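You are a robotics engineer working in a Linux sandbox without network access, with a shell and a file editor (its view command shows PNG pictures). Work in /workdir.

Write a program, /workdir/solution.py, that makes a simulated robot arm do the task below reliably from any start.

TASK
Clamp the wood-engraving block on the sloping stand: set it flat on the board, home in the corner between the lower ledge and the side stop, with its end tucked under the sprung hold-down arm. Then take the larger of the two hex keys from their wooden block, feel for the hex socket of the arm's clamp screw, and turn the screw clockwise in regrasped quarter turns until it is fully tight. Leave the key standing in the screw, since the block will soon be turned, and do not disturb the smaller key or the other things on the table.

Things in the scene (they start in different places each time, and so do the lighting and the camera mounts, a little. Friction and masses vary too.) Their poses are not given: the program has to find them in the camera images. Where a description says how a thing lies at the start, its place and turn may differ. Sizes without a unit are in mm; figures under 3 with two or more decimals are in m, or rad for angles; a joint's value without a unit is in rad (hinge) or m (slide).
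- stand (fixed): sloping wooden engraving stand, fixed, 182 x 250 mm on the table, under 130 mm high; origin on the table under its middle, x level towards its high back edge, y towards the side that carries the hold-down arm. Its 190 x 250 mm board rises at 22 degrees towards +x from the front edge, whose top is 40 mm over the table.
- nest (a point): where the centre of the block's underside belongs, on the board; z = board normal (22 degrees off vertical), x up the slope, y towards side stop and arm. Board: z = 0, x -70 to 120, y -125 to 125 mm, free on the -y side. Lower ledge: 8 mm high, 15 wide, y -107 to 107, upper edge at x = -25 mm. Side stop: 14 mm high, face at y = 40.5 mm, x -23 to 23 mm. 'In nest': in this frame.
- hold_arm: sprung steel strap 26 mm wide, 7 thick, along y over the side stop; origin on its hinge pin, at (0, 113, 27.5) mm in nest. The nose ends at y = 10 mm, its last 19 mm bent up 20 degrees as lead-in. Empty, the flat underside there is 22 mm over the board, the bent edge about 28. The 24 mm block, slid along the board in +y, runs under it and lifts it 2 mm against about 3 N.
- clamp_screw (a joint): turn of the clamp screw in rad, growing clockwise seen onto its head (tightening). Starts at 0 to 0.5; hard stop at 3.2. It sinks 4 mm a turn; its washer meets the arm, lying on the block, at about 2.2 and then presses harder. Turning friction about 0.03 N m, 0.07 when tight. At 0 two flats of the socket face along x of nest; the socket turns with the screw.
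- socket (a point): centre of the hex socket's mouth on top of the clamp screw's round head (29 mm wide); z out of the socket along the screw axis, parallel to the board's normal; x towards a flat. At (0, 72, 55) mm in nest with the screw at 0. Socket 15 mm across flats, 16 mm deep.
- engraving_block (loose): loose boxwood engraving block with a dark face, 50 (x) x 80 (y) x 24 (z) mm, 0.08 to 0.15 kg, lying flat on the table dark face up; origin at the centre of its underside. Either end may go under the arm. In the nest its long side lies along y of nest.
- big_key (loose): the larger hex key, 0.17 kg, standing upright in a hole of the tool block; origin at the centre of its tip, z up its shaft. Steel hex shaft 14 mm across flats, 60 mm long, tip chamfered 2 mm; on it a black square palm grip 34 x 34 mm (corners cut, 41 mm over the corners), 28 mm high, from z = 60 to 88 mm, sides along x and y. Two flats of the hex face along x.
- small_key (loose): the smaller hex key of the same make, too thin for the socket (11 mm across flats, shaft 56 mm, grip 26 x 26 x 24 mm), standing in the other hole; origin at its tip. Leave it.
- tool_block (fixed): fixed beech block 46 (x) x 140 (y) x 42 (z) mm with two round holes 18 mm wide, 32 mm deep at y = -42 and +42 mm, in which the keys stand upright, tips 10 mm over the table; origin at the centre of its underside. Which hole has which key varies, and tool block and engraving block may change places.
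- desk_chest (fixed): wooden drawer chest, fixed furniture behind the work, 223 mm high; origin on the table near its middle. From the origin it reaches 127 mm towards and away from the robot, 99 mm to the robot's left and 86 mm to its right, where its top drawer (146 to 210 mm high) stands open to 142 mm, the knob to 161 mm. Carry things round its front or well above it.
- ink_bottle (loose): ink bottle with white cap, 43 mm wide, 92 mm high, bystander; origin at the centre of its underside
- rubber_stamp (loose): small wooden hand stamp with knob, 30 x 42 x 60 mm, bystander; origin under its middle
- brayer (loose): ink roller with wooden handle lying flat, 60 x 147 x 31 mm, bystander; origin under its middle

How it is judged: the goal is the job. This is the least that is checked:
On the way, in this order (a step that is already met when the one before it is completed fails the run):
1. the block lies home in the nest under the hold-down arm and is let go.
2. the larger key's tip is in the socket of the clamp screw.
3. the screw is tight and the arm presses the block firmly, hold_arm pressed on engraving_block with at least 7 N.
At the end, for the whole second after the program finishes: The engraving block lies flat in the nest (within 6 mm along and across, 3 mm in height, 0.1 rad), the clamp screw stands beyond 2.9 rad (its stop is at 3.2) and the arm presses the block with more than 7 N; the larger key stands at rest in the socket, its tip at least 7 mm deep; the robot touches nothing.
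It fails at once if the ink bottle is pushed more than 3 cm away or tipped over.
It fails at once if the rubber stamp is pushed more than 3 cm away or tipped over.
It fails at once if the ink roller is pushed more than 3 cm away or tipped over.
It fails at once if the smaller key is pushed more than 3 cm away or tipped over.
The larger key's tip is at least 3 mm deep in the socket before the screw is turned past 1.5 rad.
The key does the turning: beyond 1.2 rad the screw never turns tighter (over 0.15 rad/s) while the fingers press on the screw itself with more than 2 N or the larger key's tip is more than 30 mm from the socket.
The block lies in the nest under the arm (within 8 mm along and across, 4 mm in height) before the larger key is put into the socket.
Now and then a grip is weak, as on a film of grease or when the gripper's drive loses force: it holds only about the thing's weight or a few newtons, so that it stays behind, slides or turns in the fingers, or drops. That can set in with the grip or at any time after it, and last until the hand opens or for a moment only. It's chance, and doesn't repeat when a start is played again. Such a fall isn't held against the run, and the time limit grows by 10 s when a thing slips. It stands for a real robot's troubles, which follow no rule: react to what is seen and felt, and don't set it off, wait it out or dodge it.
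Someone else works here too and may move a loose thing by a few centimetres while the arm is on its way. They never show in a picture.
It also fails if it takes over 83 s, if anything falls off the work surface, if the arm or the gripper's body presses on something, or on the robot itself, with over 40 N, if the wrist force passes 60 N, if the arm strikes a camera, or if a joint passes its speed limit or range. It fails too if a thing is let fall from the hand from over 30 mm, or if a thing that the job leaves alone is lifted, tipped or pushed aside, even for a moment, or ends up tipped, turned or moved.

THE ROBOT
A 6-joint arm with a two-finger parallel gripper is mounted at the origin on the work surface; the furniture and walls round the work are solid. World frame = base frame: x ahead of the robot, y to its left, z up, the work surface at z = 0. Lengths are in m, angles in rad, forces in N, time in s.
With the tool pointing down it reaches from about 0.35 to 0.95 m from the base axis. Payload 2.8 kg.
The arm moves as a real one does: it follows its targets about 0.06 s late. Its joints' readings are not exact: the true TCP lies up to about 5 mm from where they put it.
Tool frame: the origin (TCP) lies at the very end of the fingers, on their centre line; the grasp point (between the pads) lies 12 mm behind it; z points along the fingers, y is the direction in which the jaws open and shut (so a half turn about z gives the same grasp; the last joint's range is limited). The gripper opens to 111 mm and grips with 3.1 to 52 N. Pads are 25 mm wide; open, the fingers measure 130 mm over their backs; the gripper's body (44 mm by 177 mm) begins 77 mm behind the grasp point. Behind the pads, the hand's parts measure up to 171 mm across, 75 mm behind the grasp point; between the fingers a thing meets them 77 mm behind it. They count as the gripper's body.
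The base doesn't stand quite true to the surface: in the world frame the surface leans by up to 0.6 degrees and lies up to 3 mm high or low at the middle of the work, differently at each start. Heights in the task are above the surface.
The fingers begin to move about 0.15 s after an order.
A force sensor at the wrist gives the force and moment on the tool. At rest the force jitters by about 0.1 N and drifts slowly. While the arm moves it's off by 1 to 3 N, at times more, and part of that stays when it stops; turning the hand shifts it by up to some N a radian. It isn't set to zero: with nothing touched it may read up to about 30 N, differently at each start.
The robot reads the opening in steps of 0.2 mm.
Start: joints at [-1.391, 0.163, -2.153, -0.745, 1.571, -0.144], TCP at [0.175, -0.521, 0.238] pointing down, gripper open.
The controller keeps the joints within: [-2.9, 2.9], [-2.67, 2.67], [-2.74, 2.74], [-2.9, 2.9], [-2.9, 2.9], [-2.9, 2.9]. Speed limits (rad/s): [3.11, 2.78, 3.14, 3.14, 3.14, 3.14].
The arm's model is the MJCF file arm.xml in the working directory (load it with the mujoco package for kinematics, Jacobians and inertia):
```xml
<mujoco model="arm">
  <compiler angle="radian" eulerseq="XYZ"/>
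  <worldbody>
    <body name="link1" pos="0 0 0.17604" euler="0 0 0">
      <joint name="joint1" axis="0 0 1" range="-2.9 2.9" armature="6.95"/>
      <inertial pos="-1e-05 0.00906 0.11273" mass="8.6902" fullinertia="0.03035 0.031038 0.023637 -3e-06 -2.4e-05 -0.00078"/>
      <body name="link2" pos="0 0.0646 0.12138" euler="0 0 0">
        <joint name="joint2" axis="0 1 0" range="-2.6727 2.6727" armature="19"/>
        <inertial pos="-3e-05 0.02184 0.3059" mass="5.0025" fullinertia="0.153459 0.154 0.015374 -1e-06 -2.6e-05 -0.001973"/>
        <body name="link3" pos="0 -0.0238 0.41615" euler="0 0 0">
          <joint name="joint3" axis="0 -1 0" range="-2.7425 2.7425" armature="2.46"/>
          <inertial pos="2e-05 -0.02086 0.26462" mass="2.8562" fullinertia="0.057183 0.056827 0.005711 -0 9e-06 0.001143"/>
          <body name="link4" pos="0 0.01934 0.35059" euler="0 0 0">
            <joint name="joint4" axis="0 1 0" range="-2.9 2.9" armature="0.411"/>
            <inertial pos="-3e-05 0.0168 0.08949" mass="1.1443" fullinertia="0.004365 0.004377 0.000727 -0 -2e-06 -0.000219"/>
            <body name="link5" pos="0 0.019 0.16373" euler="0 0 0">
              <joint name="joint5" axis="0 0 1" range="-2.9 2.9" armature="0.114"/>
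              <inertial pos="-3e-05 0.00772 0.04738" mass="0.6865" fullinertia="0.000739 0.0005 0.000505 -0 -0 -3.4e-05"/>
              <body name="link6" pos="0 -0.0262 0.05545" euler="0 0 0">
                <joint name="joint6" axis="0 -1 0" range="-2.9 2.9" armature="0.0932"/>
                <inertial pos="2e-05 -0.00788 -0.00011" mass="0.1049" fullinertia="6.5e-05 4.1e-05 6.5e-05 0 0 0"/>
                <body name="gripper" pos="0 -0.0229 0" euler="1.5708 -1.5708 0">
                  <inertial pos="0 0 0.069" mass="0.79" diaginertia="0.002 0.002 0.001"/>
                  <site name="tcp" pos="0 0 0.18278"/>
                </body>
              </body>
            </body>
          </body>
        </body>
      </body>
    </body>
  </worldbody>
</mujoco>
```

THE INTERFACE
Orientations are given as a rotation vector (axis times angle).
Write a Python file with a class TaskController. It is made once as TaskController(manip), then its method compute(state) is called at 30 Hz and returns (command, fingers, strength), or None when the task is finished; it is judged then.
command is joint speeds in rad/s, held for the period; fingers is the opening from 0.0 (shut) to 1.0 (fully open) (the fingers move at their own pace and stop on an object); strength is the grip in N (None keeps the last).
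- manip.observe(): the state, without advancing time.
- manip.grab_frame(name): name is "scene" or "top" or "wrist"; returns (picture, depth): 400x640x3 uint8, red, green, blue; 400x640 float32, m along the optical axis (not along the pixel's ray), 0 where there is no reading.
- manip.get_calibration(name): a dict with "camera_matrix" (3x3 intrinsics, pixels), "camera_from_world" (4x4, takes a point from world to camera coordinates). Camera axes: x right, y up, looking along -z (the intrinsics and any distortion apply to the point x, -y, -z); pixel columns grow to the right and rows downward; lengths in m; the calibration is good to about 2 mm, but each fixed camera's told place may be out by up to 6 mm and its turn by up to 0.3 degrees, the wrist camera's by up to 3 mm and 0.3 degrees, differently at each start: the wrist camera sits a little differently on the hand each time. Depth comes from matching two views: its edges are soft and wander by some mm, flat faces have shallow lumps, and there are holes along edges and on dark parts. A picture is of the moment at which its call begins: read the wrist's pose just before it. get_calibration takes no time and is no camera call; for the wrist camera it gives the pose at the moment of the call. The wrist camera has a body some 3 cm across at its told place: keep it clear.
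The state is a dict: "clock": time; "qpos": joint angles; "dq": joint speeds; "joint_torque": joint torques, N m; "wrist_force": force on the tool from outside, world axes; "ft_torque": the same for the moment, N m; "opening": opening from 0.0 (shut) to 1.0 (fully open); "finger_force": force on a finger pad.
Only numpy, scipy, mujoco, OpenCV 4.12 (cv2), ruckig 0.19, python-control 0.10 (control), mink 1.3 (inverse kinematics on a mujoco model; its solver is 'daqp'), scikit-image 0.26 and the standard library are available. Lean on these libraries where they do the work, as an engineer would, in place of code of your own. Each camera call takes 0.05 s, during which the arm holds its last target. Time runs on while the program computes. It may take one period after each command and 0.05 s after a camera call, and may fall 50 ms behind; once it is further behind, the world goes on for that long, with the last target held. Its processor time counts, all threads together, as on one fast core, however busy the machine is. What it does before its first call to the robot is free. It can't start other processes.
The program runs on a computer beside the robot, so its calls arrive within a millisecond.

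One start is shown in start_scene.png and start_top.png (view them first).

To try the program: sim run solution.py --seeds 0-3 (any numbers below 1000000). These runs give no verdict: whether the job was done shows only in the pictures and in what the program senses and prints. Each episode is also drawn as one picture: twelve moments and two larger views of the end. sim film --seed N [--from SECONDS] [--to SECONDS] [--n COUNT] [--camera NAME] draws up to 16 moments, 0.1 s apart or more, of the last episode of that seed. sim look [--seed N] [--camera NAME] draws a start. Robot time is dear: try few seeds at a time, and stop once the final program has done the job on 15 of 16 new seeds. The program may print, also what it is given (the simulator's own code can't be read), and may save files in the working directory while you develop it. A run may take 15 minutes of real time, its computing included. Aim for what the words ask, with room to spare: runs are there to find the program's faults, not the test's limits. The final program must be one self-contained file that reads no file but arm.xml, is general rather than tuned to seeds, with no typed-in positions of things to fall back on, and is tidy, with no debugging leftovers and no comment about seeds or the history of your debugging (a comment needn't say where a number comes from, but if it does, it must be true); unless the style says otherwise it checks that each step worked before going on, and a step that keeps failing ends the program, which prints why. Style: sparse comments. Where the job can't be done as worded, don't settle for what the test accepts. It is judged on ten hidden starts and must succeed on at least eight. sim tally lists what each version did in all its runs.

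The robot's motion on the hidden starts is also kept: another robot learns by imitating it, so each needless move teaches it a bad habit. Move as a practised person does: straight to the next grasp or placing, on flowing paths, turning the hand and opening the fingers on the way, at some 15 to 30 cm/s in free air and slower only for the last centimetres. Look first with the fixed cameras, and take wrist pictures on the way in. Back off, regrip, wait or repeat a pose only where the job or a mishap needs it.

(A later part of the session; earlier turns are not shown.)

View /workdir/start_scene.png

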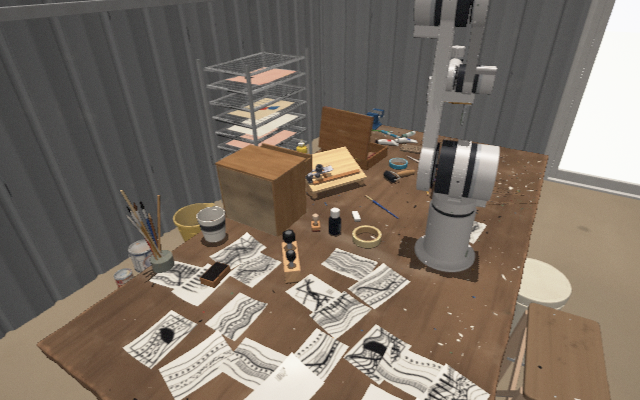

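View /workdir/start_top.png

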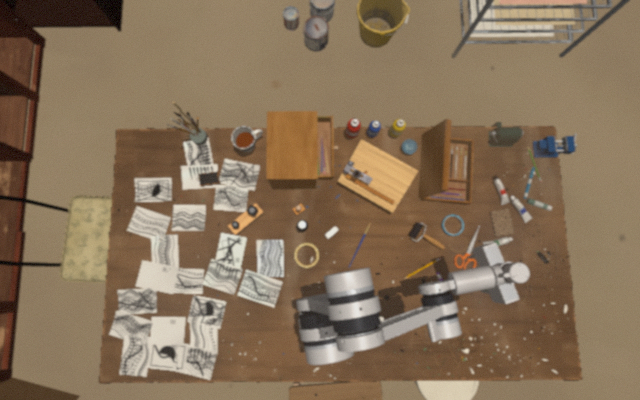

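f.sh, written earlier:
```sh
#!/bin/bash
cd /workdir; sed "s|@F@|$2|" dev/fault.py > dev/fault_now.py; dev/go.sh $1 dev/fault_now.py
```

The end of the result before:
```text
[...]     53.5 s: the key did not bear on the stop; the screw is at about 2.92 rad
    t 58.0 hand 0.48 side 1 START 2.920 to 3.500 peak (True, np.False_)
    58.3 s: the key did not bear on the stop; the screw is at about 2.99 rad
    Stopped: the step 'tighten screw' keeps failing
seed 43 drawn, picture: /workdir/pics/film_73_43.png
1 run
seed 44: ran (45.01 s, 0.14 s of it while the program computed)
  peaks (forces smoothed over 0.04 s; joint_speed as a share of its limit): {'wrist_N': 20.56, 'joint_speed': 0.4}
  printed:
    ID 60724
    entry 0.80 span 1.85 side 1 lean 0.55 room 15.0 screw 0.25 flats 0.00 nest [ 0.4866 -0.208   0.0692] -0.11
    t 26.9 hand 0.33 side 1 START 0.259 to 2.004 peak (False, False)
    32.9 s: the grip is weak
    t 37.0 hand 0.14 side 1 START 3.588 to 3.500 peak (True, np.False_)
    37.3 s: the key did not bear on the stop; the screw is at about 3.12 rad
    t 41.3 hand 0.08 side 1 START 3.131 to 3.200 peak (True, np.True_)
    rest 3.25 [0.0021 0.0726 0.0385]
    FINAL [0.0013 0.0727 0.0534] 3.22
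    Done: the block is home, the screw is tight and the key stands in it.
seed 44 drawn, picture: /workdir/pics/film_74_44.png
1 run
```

```bash
cd /workdir && python dev/t8.py 43 44; python dev/plot.py 44 20 42 c
```

View /workdir/pics/a.png

View /workdir/pics/c.png

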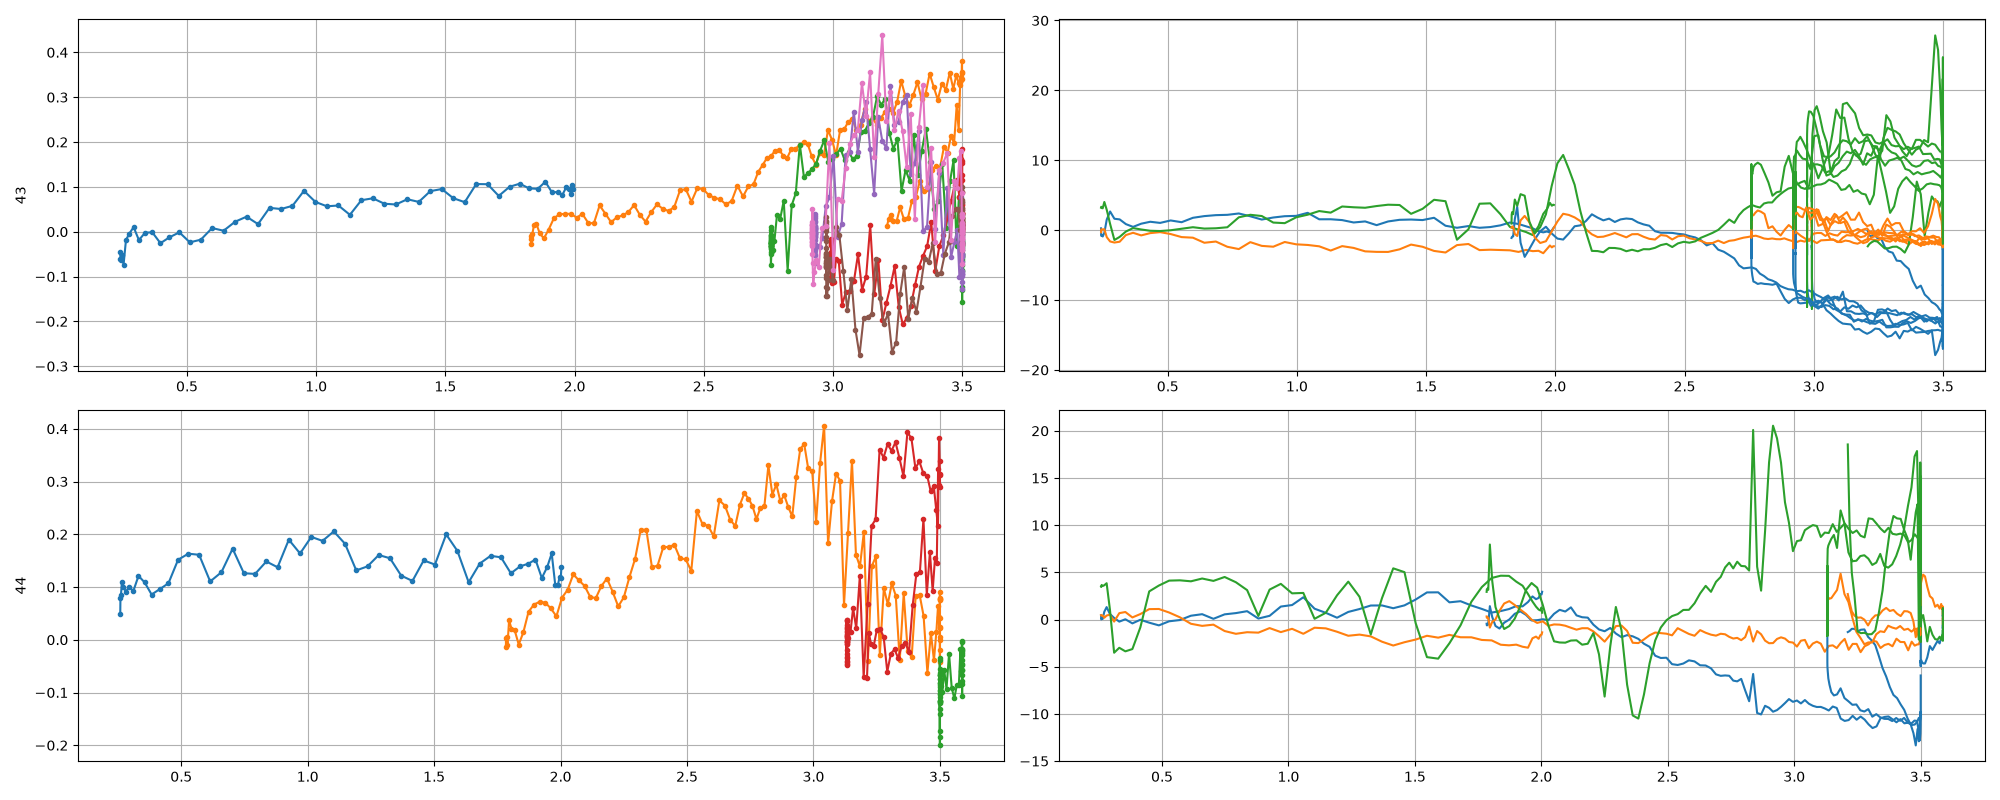

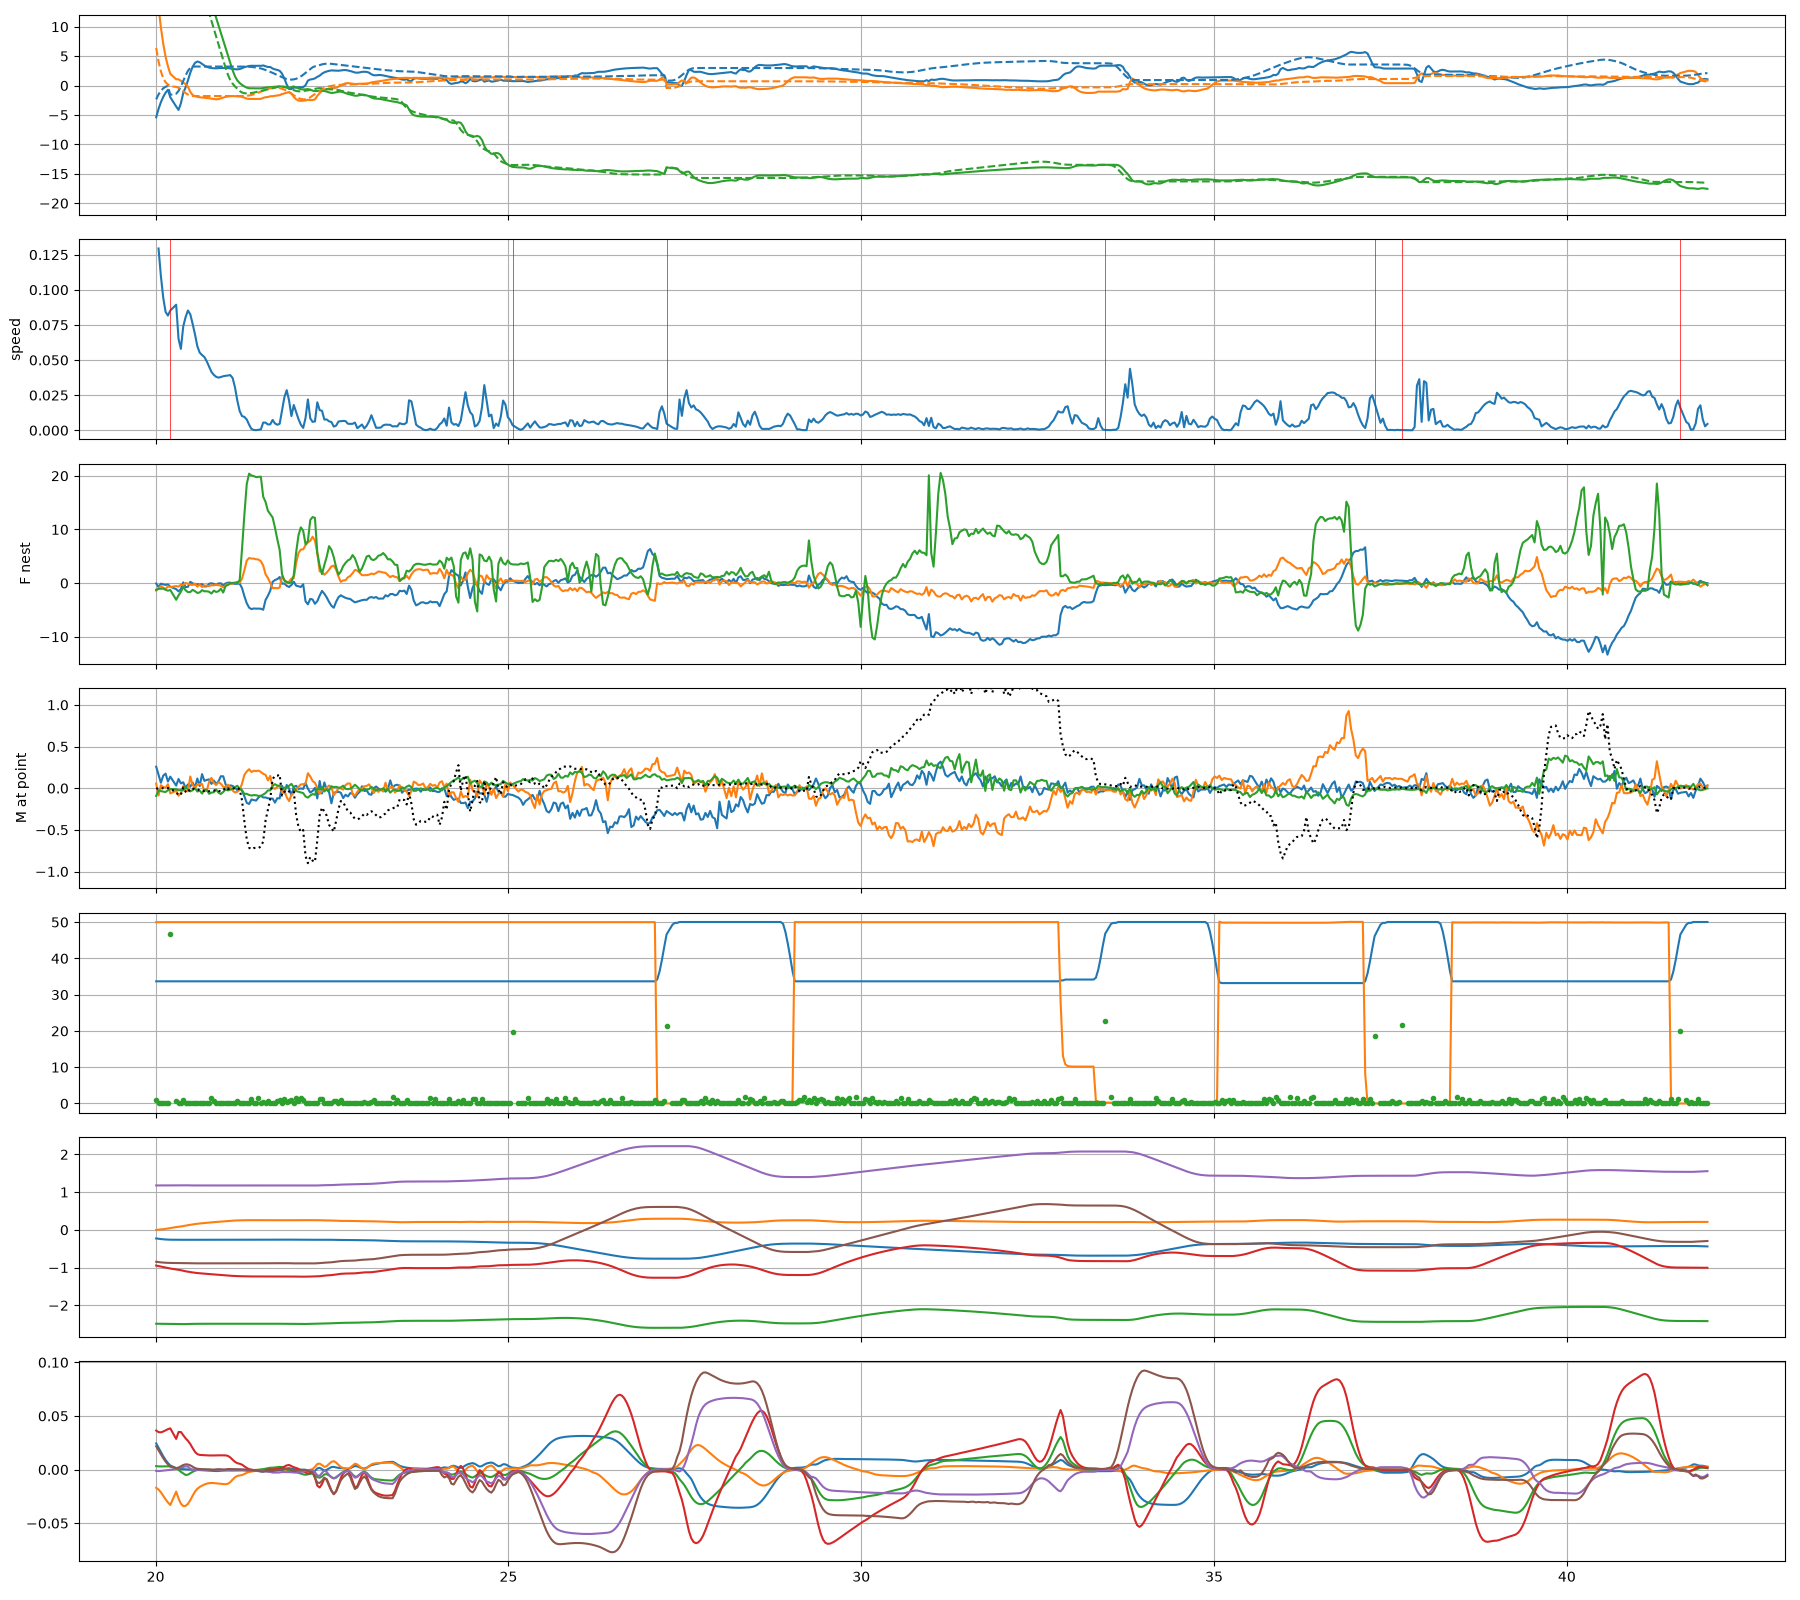

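```bash
cd /workdir && cat > dev/e22.py <<'E'
from ed import Ed
e=Ed()
e.rep('''            lead = wrap(mouth.yaw - key.yaw - self.flats - self.screw, SIXTH)
            self.phase = self.screw + (lead if abs(lead) < PLAY else 0.0) + self.key_yaw
            self.first_yaw = self.key_yaw
''','''            lead = PLAY + wrap(mouth.yaw - key.yaw - self.flats - self.screw - PLAY, SIXTH)
            self.phase, self.first_yaw = self.screw + lead + self.key_yaw, self.key_yaw
        # A loose key settles square in the socket and so shows the screw's turn; past the stop it has jumped a flat.
        while self.phase - self.key_yaw > SCREW_STOP + SCREW_TOLERANCE:
            self.phase -= SIXTH
        self.screw = self.phase - self.key_yaw
''')
e.rep("SCREW_STOP, SCREW_PITCH = 3.2, 0.004","SCREW_STOP, SCREW_TOLERANCE, SCREW_PITCH = 3.2, 0.12, 0.004")
e.rep("jammed = not on_top and f[2] > 4.0","jammed = not on_top and depth < 0.006 and f[2] > 4.0")
e.between('''            self.screw = min(self.phase''','''    def next_stroke''','''        if not held_firm or self.screw < SCREW_STOP - SCREW_TOLERANCE:
            self.slips += 1
            if self.slips < 3:
                raise Mishap("the key slipped in the socket")
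            yield from self.withdraw()
            raise Stop("the key keeps slipping in the socket, so the screw may not be fully tight")

''')
e.rep("0.025 * min(self.slips, 2)","0.025 * self.slips")
e.rep("yield from self.comply(0.2)","yield from self.comply(0.2, driving=False)")
e.rep("def comply(self, before_end):","def comply(self, before_end, driving=True):")
e.rep('''            if self.weak:
                raise Mishap("the grip is weak")
            if np.linalg.norm(f)''','''            if driving and self.weak:
                raise Mishap("the grip is weak")
            if np.linalg.norm(f)''')
e.save()
E
PYTHONPATH=dev python dev/e22.py
cat > dev/t17.py <<'E'
import os,sys,time; os.chdir('/workdir'); sys.path.insert(0,'dev')
from t3 import *
for sd in (1,2,3,4,36,37,38,39,40,41,42,43,44):
    d,V=load(sd); r=[]
    for v in V:
        w=v.w['where']
        if 'place_key/follow' in w or 'feel_for' in w:
            g=Frame(v.hand.out(v.w['point']),v.hand.R@DOWN@rot(y=-v.w['lean']))
            k=fit_key(v,g,.0155); x,y,_=v.points(k,(0.0,-0.0055,0.018),(0.012,0.0055,0.042)).T
            r.append('%d %.2f/%.2f'%(len(x),1e3*np.std(hexagon(x,y,.014)),1e3*np.std(hexagon(y,x,.014))))
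        if 'take_key' in w and 'take/follow' in w:
            s=Survey(V[1]); tb=s.tool_block()[1]
            try: r.append('rel %.2f'%wrap(see_standing_key(v,s.larger_key(tb)).yaw-tb.yaw,QUARTER))
            except Mishap: pass
    print(sd,r)
E
python dev/t17.py
```

```text
1 ['rel -0.38', '275 0.43/0.65', '269 0.42/0.61']
2 ['rel 0.53', '281 0.38/0.69', '283 0.41/0.72']
3 ['rel -0.23', '280 0.42/0.73', '277 0.37/0.68']
4 ['rel 0.47', '248 0.46/0.65', '264 0.41/0.63']
36 ['rel -0.32', '269 0.38/0.68', '280 0.35/0.64']
37 ['rel -0.38', '263 0.39/0.63', '267 0.39/0.62']
38 ['rel -0.13', 'rel -0.43', '356 0.65/0.46', '356 0.63/0.44']
39 ['rel -0.00', '262 0.37/0.62', '269 0.36/0.69']
40 ['rel -0.31', 'rel 0.07', '342 0.43/0.60', '341 0.46/0.64']
41 ['rel 0.39', '276 0.39/0.71', '232 0.40/0.60']
42 ['rel 0.06', '344 0.44/0.62', '324 0.45/0.68']
43 ['rel -0.08', '271 0.39/0.62', '270 0.39/0.62']
44 ['rel 0.32', '398 0.45/0.69', '397 0.49/0.69']
```

```bash
cd /workdir && python - <<'E'
s=open('dev/fault.py').read()
s=s.replace("        r=super().compute(st)\n","        if s.__dict__.get('_f',{}).get('mask') and s._f['weak'] and st['finger_force']>1: st=dict(st,finger_force=s.strength)\n        r=super().compute(st)\n")
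s=s.replace("                if kind=='weak': d['weak']=True\n","                if kind in ('weak','grease'): d['weak']=True; d['mask']=kind=='grease'\n")
open('dev/fault.py','w').write(s)
E
dev/f.sh 45 "[('slide_home',0.3,'grease'),('regrasp_key/grip',0.6,'grease')]"; dev/f.sh 46 "[('slide_home',1.25,'weak'),('take_key/take/grip',0.6,'grease')]"
```

```text
seed 45: ran (43.33 s, 0.32 s of it while the program computed)
  peaks (forces smoothed over 0.04 s; joint_speed as a share of its limit): {'wrist_N': 7.75, 'joint_speed': 0.59}
  printed:
    ID 39209
    9.5 INJECT grease at run/attempt/place_block/slide_home/tick [ 0.4719 -0.194   0.0848]
    entry 0.70 span 1.85 side 1 lean 0.55 room 15.0 screw 0.34 flats 0.00 nest [ 0.4811 -0.1579  0.0699] -0.18
    t 23.4 hand 0.65 side 1 START 0.394 to 2.072 peak (False, False)
    25.7 INJECT grease at run/attempt/tighten_screw/turn_key/turn_key/comply/tick [ 0.4546 -0.0796  0.1602]
    28.0 s: it slipped out of the fingers
    32.6 s: the fingers closed to 0 mm, not 34
    37.4 s: the fingers closed to 0 mm, not 34
    39.9 s: the larger key is not in the tool block
    Stopped: the thing that was dropped is not to be found
seed 45 drawn, picture: /workdir/pics/film_75_45.png
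1 run
seed 46: ran (36.73 s, 0.14 s of it while the program computed)
  peaks (forces smoothed over 0.04 s; joint_speed as a share of its limit): {'wrist_N': 16.19, 'joint_speed': 0.42}
  printed:
    ID 36078
    11.6 INJECT weak at run/attempt/place_block/slide_home/tick [ 0.5086 -0.2213  0.0824]
    12.0 s: the block is not home
    entry 0.54 span 1.85 side 1 lean 0.25 room 15.0 screw 0.50 flats 0.00 nest [ 0.5139 -0.2197  0.0694] -0.27
    18.5 INJECT grease at run/attempt/tighten_screw/place_key/lift_off/tick [0.3641 0.2737 0.0702]
    t 24.7 hand 0.54 side 1 START 0.509 to 2.130 peak (False, False)
    27.0 s: the grip is weak
    28.5 s: the grip is weak
    t 33.9 hand 0.66 side 1 START 1.960 to 3.200 peak (True, np.True_)
    Done: the block is home, the screw is tight and the key stands in it.
seed 46 drawn, picture: /workdir/pics/film_76_46.png
1 run
```

```bash
cd /workdir && sim film --seed 45 --from 26.5 --to 32.5 --n 16 --camera wrist; python dev/plot.py 45 24.5 31 b;python dev/plot.py 46 24.5 31 c
```

View /workdir/pics/part_3_45.png

View /workdir/pics/b.png

```text
picture: /workdir/pics/part_3_45.png
```

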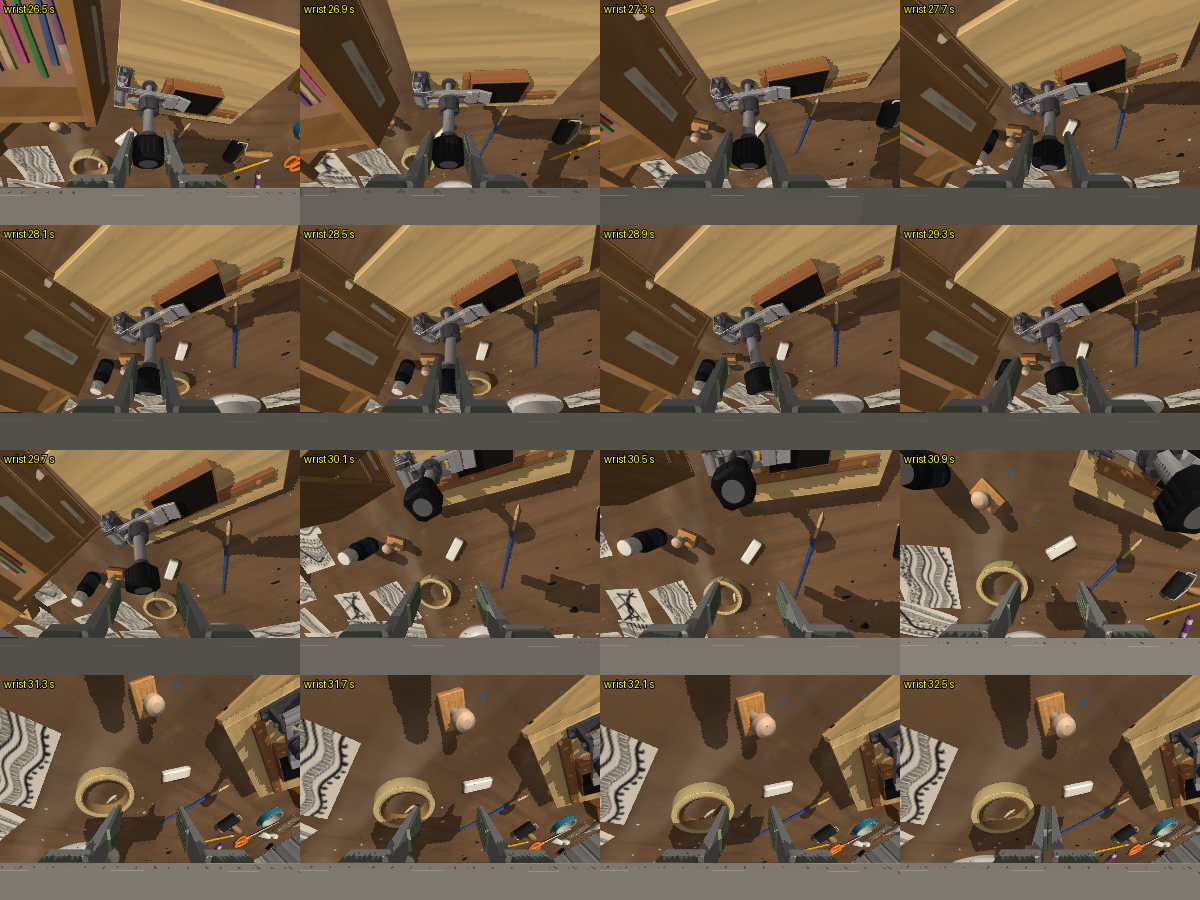

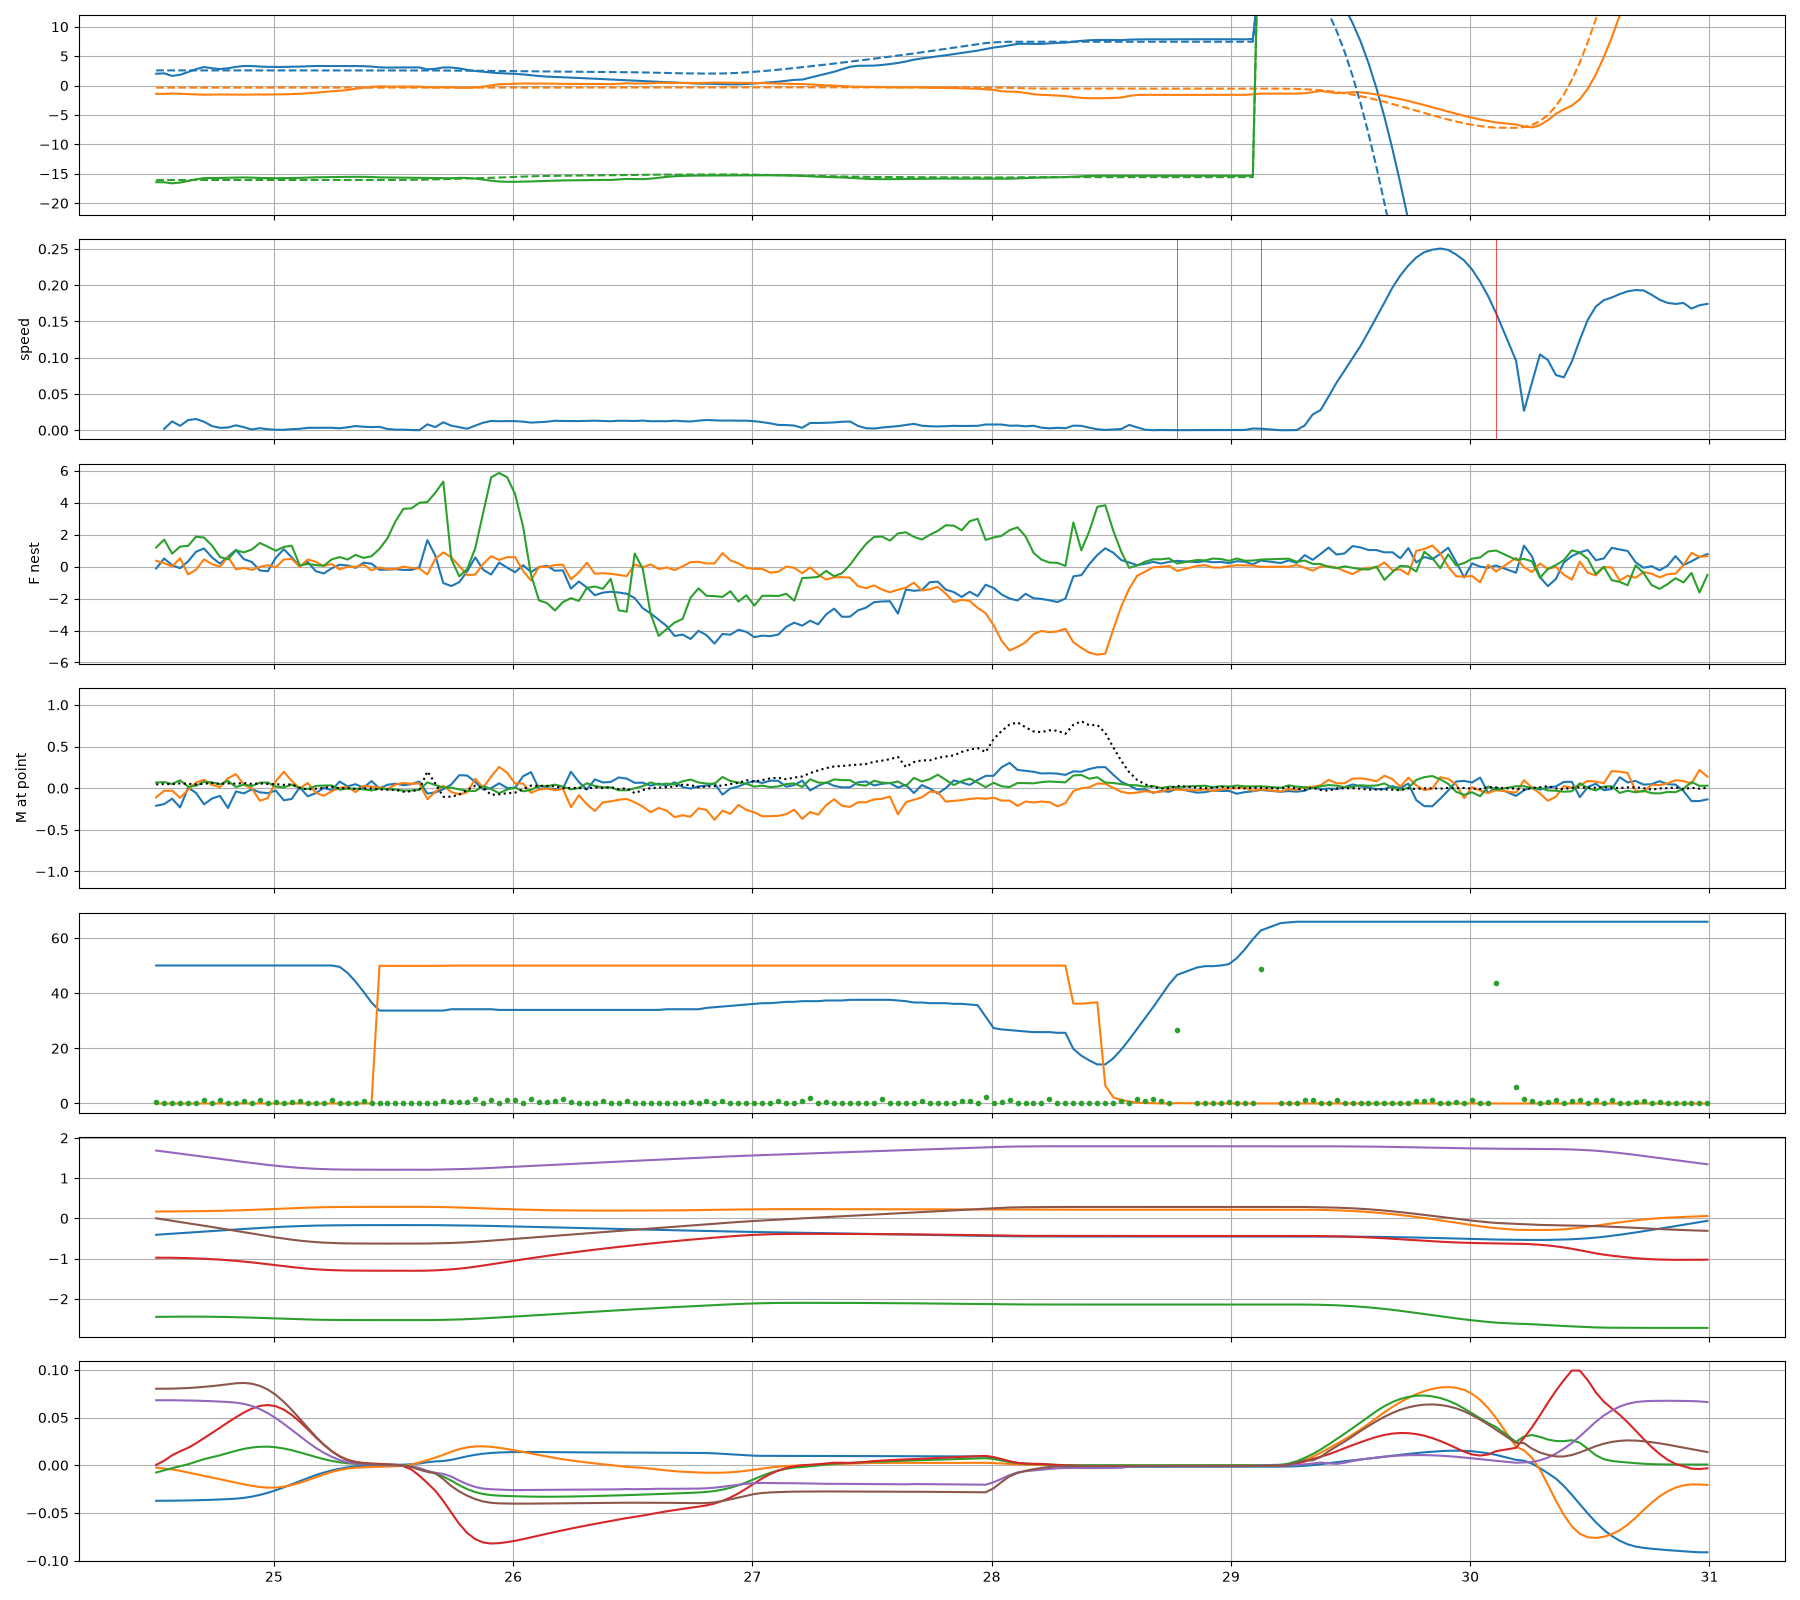

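```bash
cd /workdir && cp data/seed_45.pkl data/seed_945.pkl; cat > dev/t18.py <<'E'
import os,sys,time; os.chdir('/workdir'); sys.path.insert(0,'dev')
from t3 import *
import solution as S
np.set_printoptions(precision=4,suppress=True,linewidth=200)
d,V=load(945); N=Frame(*d['nest']); c=TaskController(None); c.nest=N
for v in V:
    if not 28<v.w['t']<30.5: continue
    for hw in (.022,.018):
      for turn in (0,.4,-.4,.78):
        g=work_frame(c.in_socket(N.out([0,.072,.039]),v.w['now'][5]+turn,REST_TILT,0))
        try: k=fit_key(v,g,hw); print(v.w['t'],hw,turn,N.into(k.p),N.R.T@k.R[:,2],wrap(k.yaw-v.w['now'][5],QUARTER))
        except Mishap as e: print(v.w['t'],hw,turn,e)
for sd in (36,37,38,39,40,41,42,43,44,46,945):
    d=pickle.load(open(f'data/seed_{sd}.pkl','rb')); N=Frame(*d['nest']); out=[]; cur=[]
    for l in d['log']:
        if 'comply' in l['where']: cur.append(np.r_[N.into(Frame(*l['hand']).out(l['point'])),l['opening']*.111])
        elif cur: X=np.array(cur); X[:,:3]-=X[0,:3]; out.append('%.1f %.1f %.1f g%.1f'%(1e3*X[:,0].max(),1e3*np.abs(X[:,1]).max(),1e3*X[:,2].min(),1e3*X[:,3].max())); cur=[]
    print(sd,out)
E
python dev/t18.py
```

```text
28.775 0.022 0 the key is not where it should be
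28.775 0.022 0.4 the key is not where it should be
28.775 0.022 -0.4 [0.003  0.0719 0.0378] [-0.117   0.0129  0.9931] -0.6745093240429588
28.775 0.022 0.78 [0.0029 0.0719 0.0377] [-0.1168  0.0133  0.9931] -0.6830426075094747
28.775 0.018 0 the key is not where it should be
28.775 0.018 0.4 [0.0029 0.0719 0.0378] [-0.1162  0.0111  0.9932] -0.6655515723957861
28.775 0.018 -0.4 [0.0031 0.0722 0.0376] [-0.1193  0.0047  0.9929] -0.6416574148719242
28.775 0.018 0.78 [0.0029 0.0718 0.0377] [-0.1165  0.0146  0.9931] -0.6815135968661048
29.125 0.022 0 the key is not where it should be
29.125 0.022 0.4 [0.0031 0.0722 0.0373] [-0.1177 -0.0124  0.993 ] -0.6627537073576408
29.125 0.022 -0.4 [0.003  0.0721 0.0376] [-0.1177 -0.0112  0.993 ] -0.6664563081209481
29.125 0.022 0.78 [0.003  0.0722 0.0375] [-0.1163 -0.014   0.9931] -0.6639159207752838
29.125 0.018 0 the key is not where it should be
29.125 0.018 0.4 [0.0029 0.0723 0.0376] [-0.1155 -0.0127  0.9932] -0.6718212791993521
29.125 0.018 -0.4 [0.0033 0.0723 0.0376] [-0.1215 -0.0162  0.9925] -0.6545843302622297
29.125 0.018 0.78 [0.0028 0.0721 0.0374] [-0.1141 -0.0078  0.9934] -0.6884989605217666
30.1083 0.022 0 [0.0033 0.0724 0.0392] [-0.1198 -0.0111  0.9927] 0.5462641239413366
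30.1083 0.022 0.4 [0.0033 0.0725 0.0392] [-0.1207 -0.013   0.9926] 0.5451089729906688
30.1083 0.022 -0.4 [0.0032 0.0724 0.0392] [-0.1187 -0.011   0.9929] 0.5446251277931435
30.1083 0.022 0.78 [0.0032 0.0723 0.0392] [-0.1182 -0.0097  0.9929] 0.5489498621970075
30.1083 0.018 0 [0.0032 0.0724 0.0391] [-0.1187 -0.0104  0.9929] 0.5336778363930854
30.1083 0.018 0.4 [0.0032 0.0721 0.0392] [-0.1184 -0.0046  0.9929] 0.5262924672535432
30.1083 0.018 -0.4 [0.0033 0.0722 0.0392] [-0.1199 -0.0081  0.9928] 0.539924195340103
30.1083 0.018 0.78 [0.0034 0.0724 0.0392] [-0.1216 -0.0096  0.9925] 0.5572654858689736
36 ['0.0 0.0 0.0 g34.2', '0.0 1.6 -0.9 g33.7', '0.2 0.6 -0.8 g33.9', '1.6 0.3 -0.0 g33.7']
37 ['0.5 0.6 -1.4 g34.7', '0.0 0.4 -0.7 g33.7']
38 ['0.5 0.6 -1.5 g33.7', '0.6 1.0 -0.4 g33.7']
39 ['0.7 0.4 -1.6 g33.7', '0.4 0.8 -0.3 g33.7']
40 ['1.1 0.8 -1.1 g33.9', '0.0 0.1 0.0 g33.7', '0.7 0.8 -0.3 g33.7']
41 ['1.1 0.5 -0.2 g33.7', '0.1 0.8 -0.6 g33.7']
42 ['1.0 1.4 -1.6 g33.7', '0.2 1.3 -0.4 g33.7']
43 ['1.3 1.1 -2.6 g33.7', '0.1 1.5 -0.5 g33.7', '0.2 0.7 -0.6 g33.7', '0.3 0.7 -1.1 g33.7', '0.0 0.7 -0.5 g33.7', '0.3 0.4 -1.3 g33.7', '0.2 1.0 -0.6 g33.7']
44 ['2.3 0.9 -0.8 g33.7', '0.0 2.4 -0.3 g33.9', '4.3 0.7 -0.9 g33.2', '0.0 0.7 -0.5 g33.7']
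46 ['1.6 0.7 -1.6 g34.2', '0.0 0.0 -0.0 g33.9', '0.5 0.1 -0.0 g33.7', '0.5 2.2 -0.3 g33.7']
945 ['2.2 1.0 -1.5 g33.7', '3.1 0.7 -0.7 g37.6']
```

View /workdir/pics/c.png

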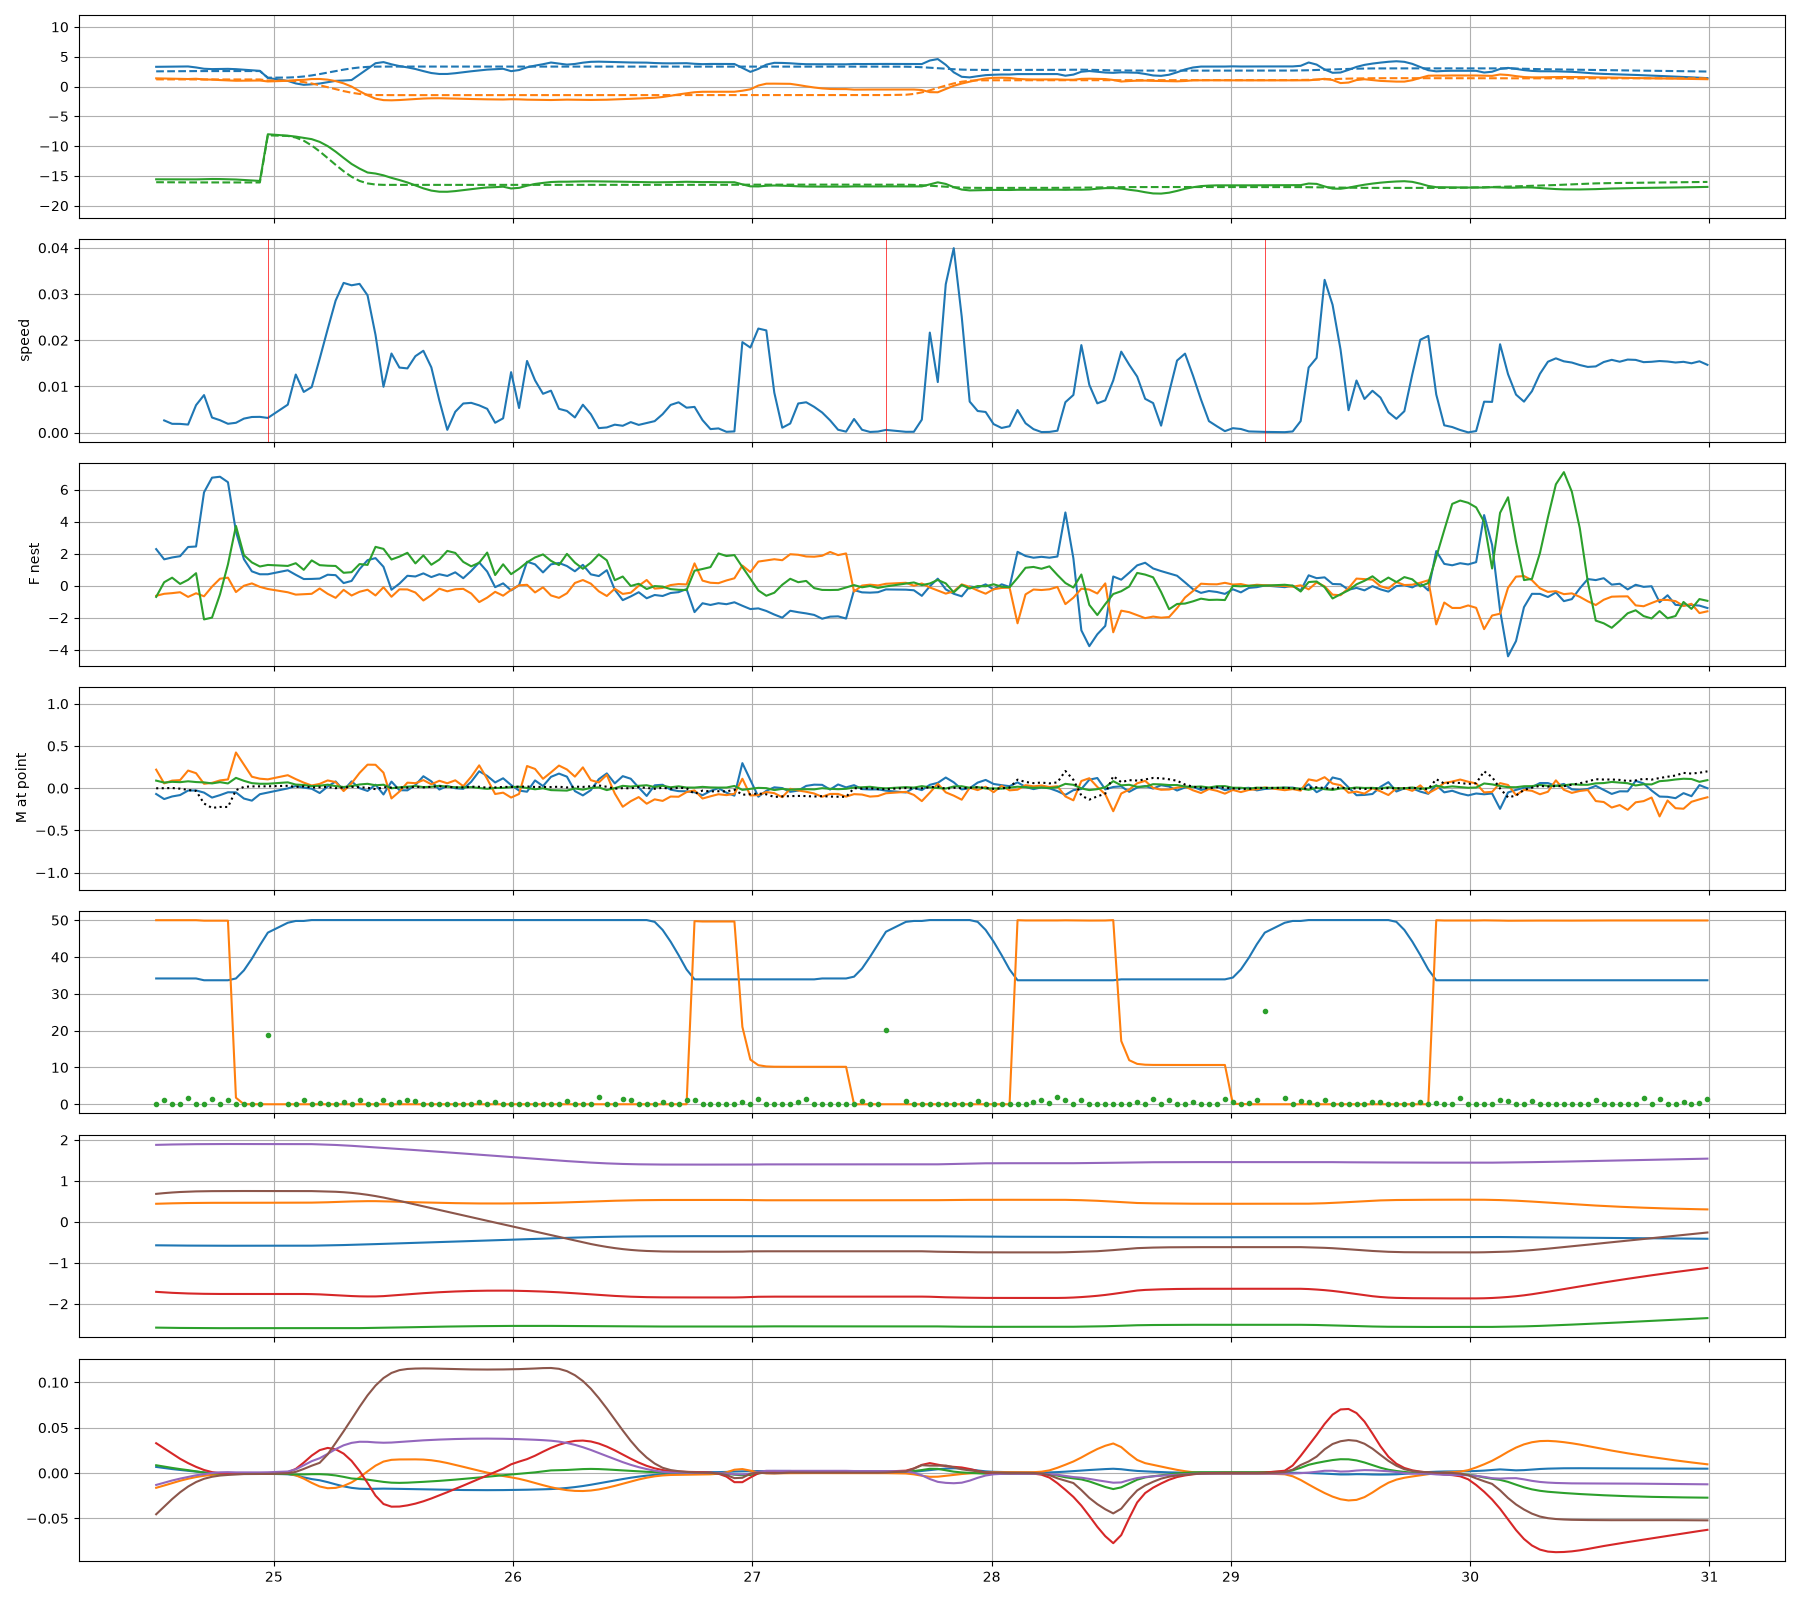

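```bash
cd /workdir && cat > dev/e23.py <<'E'
from ed import Ed
e=Ed()
e.rep("from collections import deque, namedtuple\n","from collections import deque, namedtuple\nfrom contextlib import suppress\n")
e.between('''    def recover_key''','''    def find_key''','''    def recover_key(self):
        if self.held and self.phase is None:
            return
        by_socket = np.linalg.norm(self.hand.p - self.socket_floor) < 0.14
        yield from self.release(max(REGRASP_GAP if by_socket else KEY_GAP, self.gap))
        view = self.look()
        if by_socket:
            for lag in (0.0, 0.7):
                guess = self.in_socket(self.socket_floor, self.motion.now[5] + lag, REST_TILT, 0.0)
                with suppress(Mishap):
                    return self.see_key_in_socket(view, work_frame(guess), 0.022)
        elif np.linalg.norm(self.hand.p[:2] - self.key.out([0, 0, KEY_SHAFT])[:2]) < 0.06:
            with suppress(Mishap):
                return self.see_key(view)
        self.phase = None
        yield from self.find_key()

''')
e.rep('''            try:
                return self.see_block(self.look())
            except Mishap:
                pass
''','''            with suppress(Mishap):
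                return self.see_block(self.look())
''')
e.rep('''    def in_socket(self''','''    @property
    def socket_floor(self):
        return self.nest.out([0, SOCKET_Y, SOCKET_Z - SOCKET_DEPTH])

    def in_socket(self''')
e.rep('''        floor = self.nest.out([0, SOCKET_Y, SOCKET_Z - SOCKET_DEPTH])
''','')
e.rep("self.in_socket(floor, yaw, tilt, lean) for","self.in_socket(self.socket_floor, yaw, tilt, lean) for")
e.s=e.s.replace("self.floor","self.pivot")
e.rep('''            if driving and self.weak:
                raise Mishap("the grip is weak")
''','''            slid = cocked > 0.5 and np.sign(tilt) * (self.hand.out(m.point) - self.pivot) @ self.nest.R[:, 0] > 0.0035
            if driving and (self.weak or slid or self.gap > KEY_WIDTH + 0.002):
                raise Mishap("the grip is weak")
''')
e.save()
s=open('/workdir/dev/fault.py').read()
s=s.replace("                if kind=='drop'","                if kind=='stay': d['weak']=d['mask']=True; d['drop']=14; d['gap']=st['opening']+.02\n                if kind=='drop'")
s=s.replace("and st['finger_force']>1:","and (st['finger_force']>1 or s._f['drop'] or st['opening']>.25):")
open('/workdir/dev/fault.py','w').write(s)
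E
PYTHONPATH=dev python dev/e23.py; awk 'length>120{print FILENAME": "FNR": "length}' solution.py; python -m pyflakes solution.py 2>&1 | head; for n in $(grep -oE '\b[A-Z][A-Z_]{2,}\b' solution.py | sort | uniq -c | awk '$1<2{print $2}'); do echo once: $n; done
dev/f.sh 45 "[('carry_block/lift_off',0.0,'stay'),('place_key/lift_off',0.0,'stay'),('regrasp_key/grip',0.6,'grease')]"
```

```text
solution.py: 333: 121
solution.py: 586: 127
solution.py: 789: 121
solution.py: 1104: 123
solution.py: 1344: 125
once: INTER_NEAREST
once: TM_CCORR
seed 45: ran (49.69 s, 0.23 s of it while the program computed)
  peaks (forces smoothed over 0.04 s; joint_speed as a share of its limit): {'wrist_N': 22.73, 'joint_speed': 0.52}
  printed:
    ID 39209
    5.5 INJECT stay at run/attempt/place_block/carry_block/lift_off/tick [0.3569 0.302  0.0169]
    6.2 s: it slipped out of the fingers
    entry 0.70 span 1.85 side 1 lean 0.55 room 15.0 screw 0.35 flats 0.00 nest [ 0.4813 -0.1581  0.07  ] -0.18
    21.6 INJECT stay at run/attempt/tighten_screw/place_key/lift_off/tick [0.4686 0.4843 0.0756]
    22.3 s: it slipped out of the fingers
    entry 0.70 span 1.85 side 1 lean 0.55 room 15.0 screw 0.35 flats 0.00 nest [ 0.4813 -0.1581  0.07  ] -0.18
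    t 32.2 hand 0.60 side 1 START 0.449 to 2.100 peak (False, False)
    34.6 INJECT grease at run/attempt/tighten_screw/turn_key/turn_key/comply/tick [ 0.4545 -0.0788  0.1601]
    35.9 s: the grip is weak
    t 41.3 hand 0.26 side 1 START 2.357 to 3.500 peak (True, np.False_)
    41.6 s: the key slipped in the socket
    t 46.9 hand 1.10 side 1 START 3.093 to 3.200 peak (True, np.True_)
    Done: the block is home, the screw is tight and the key stands in it.
seed 45 drawn, picture: /workdir/pics/film_77_45.png
1 run
```

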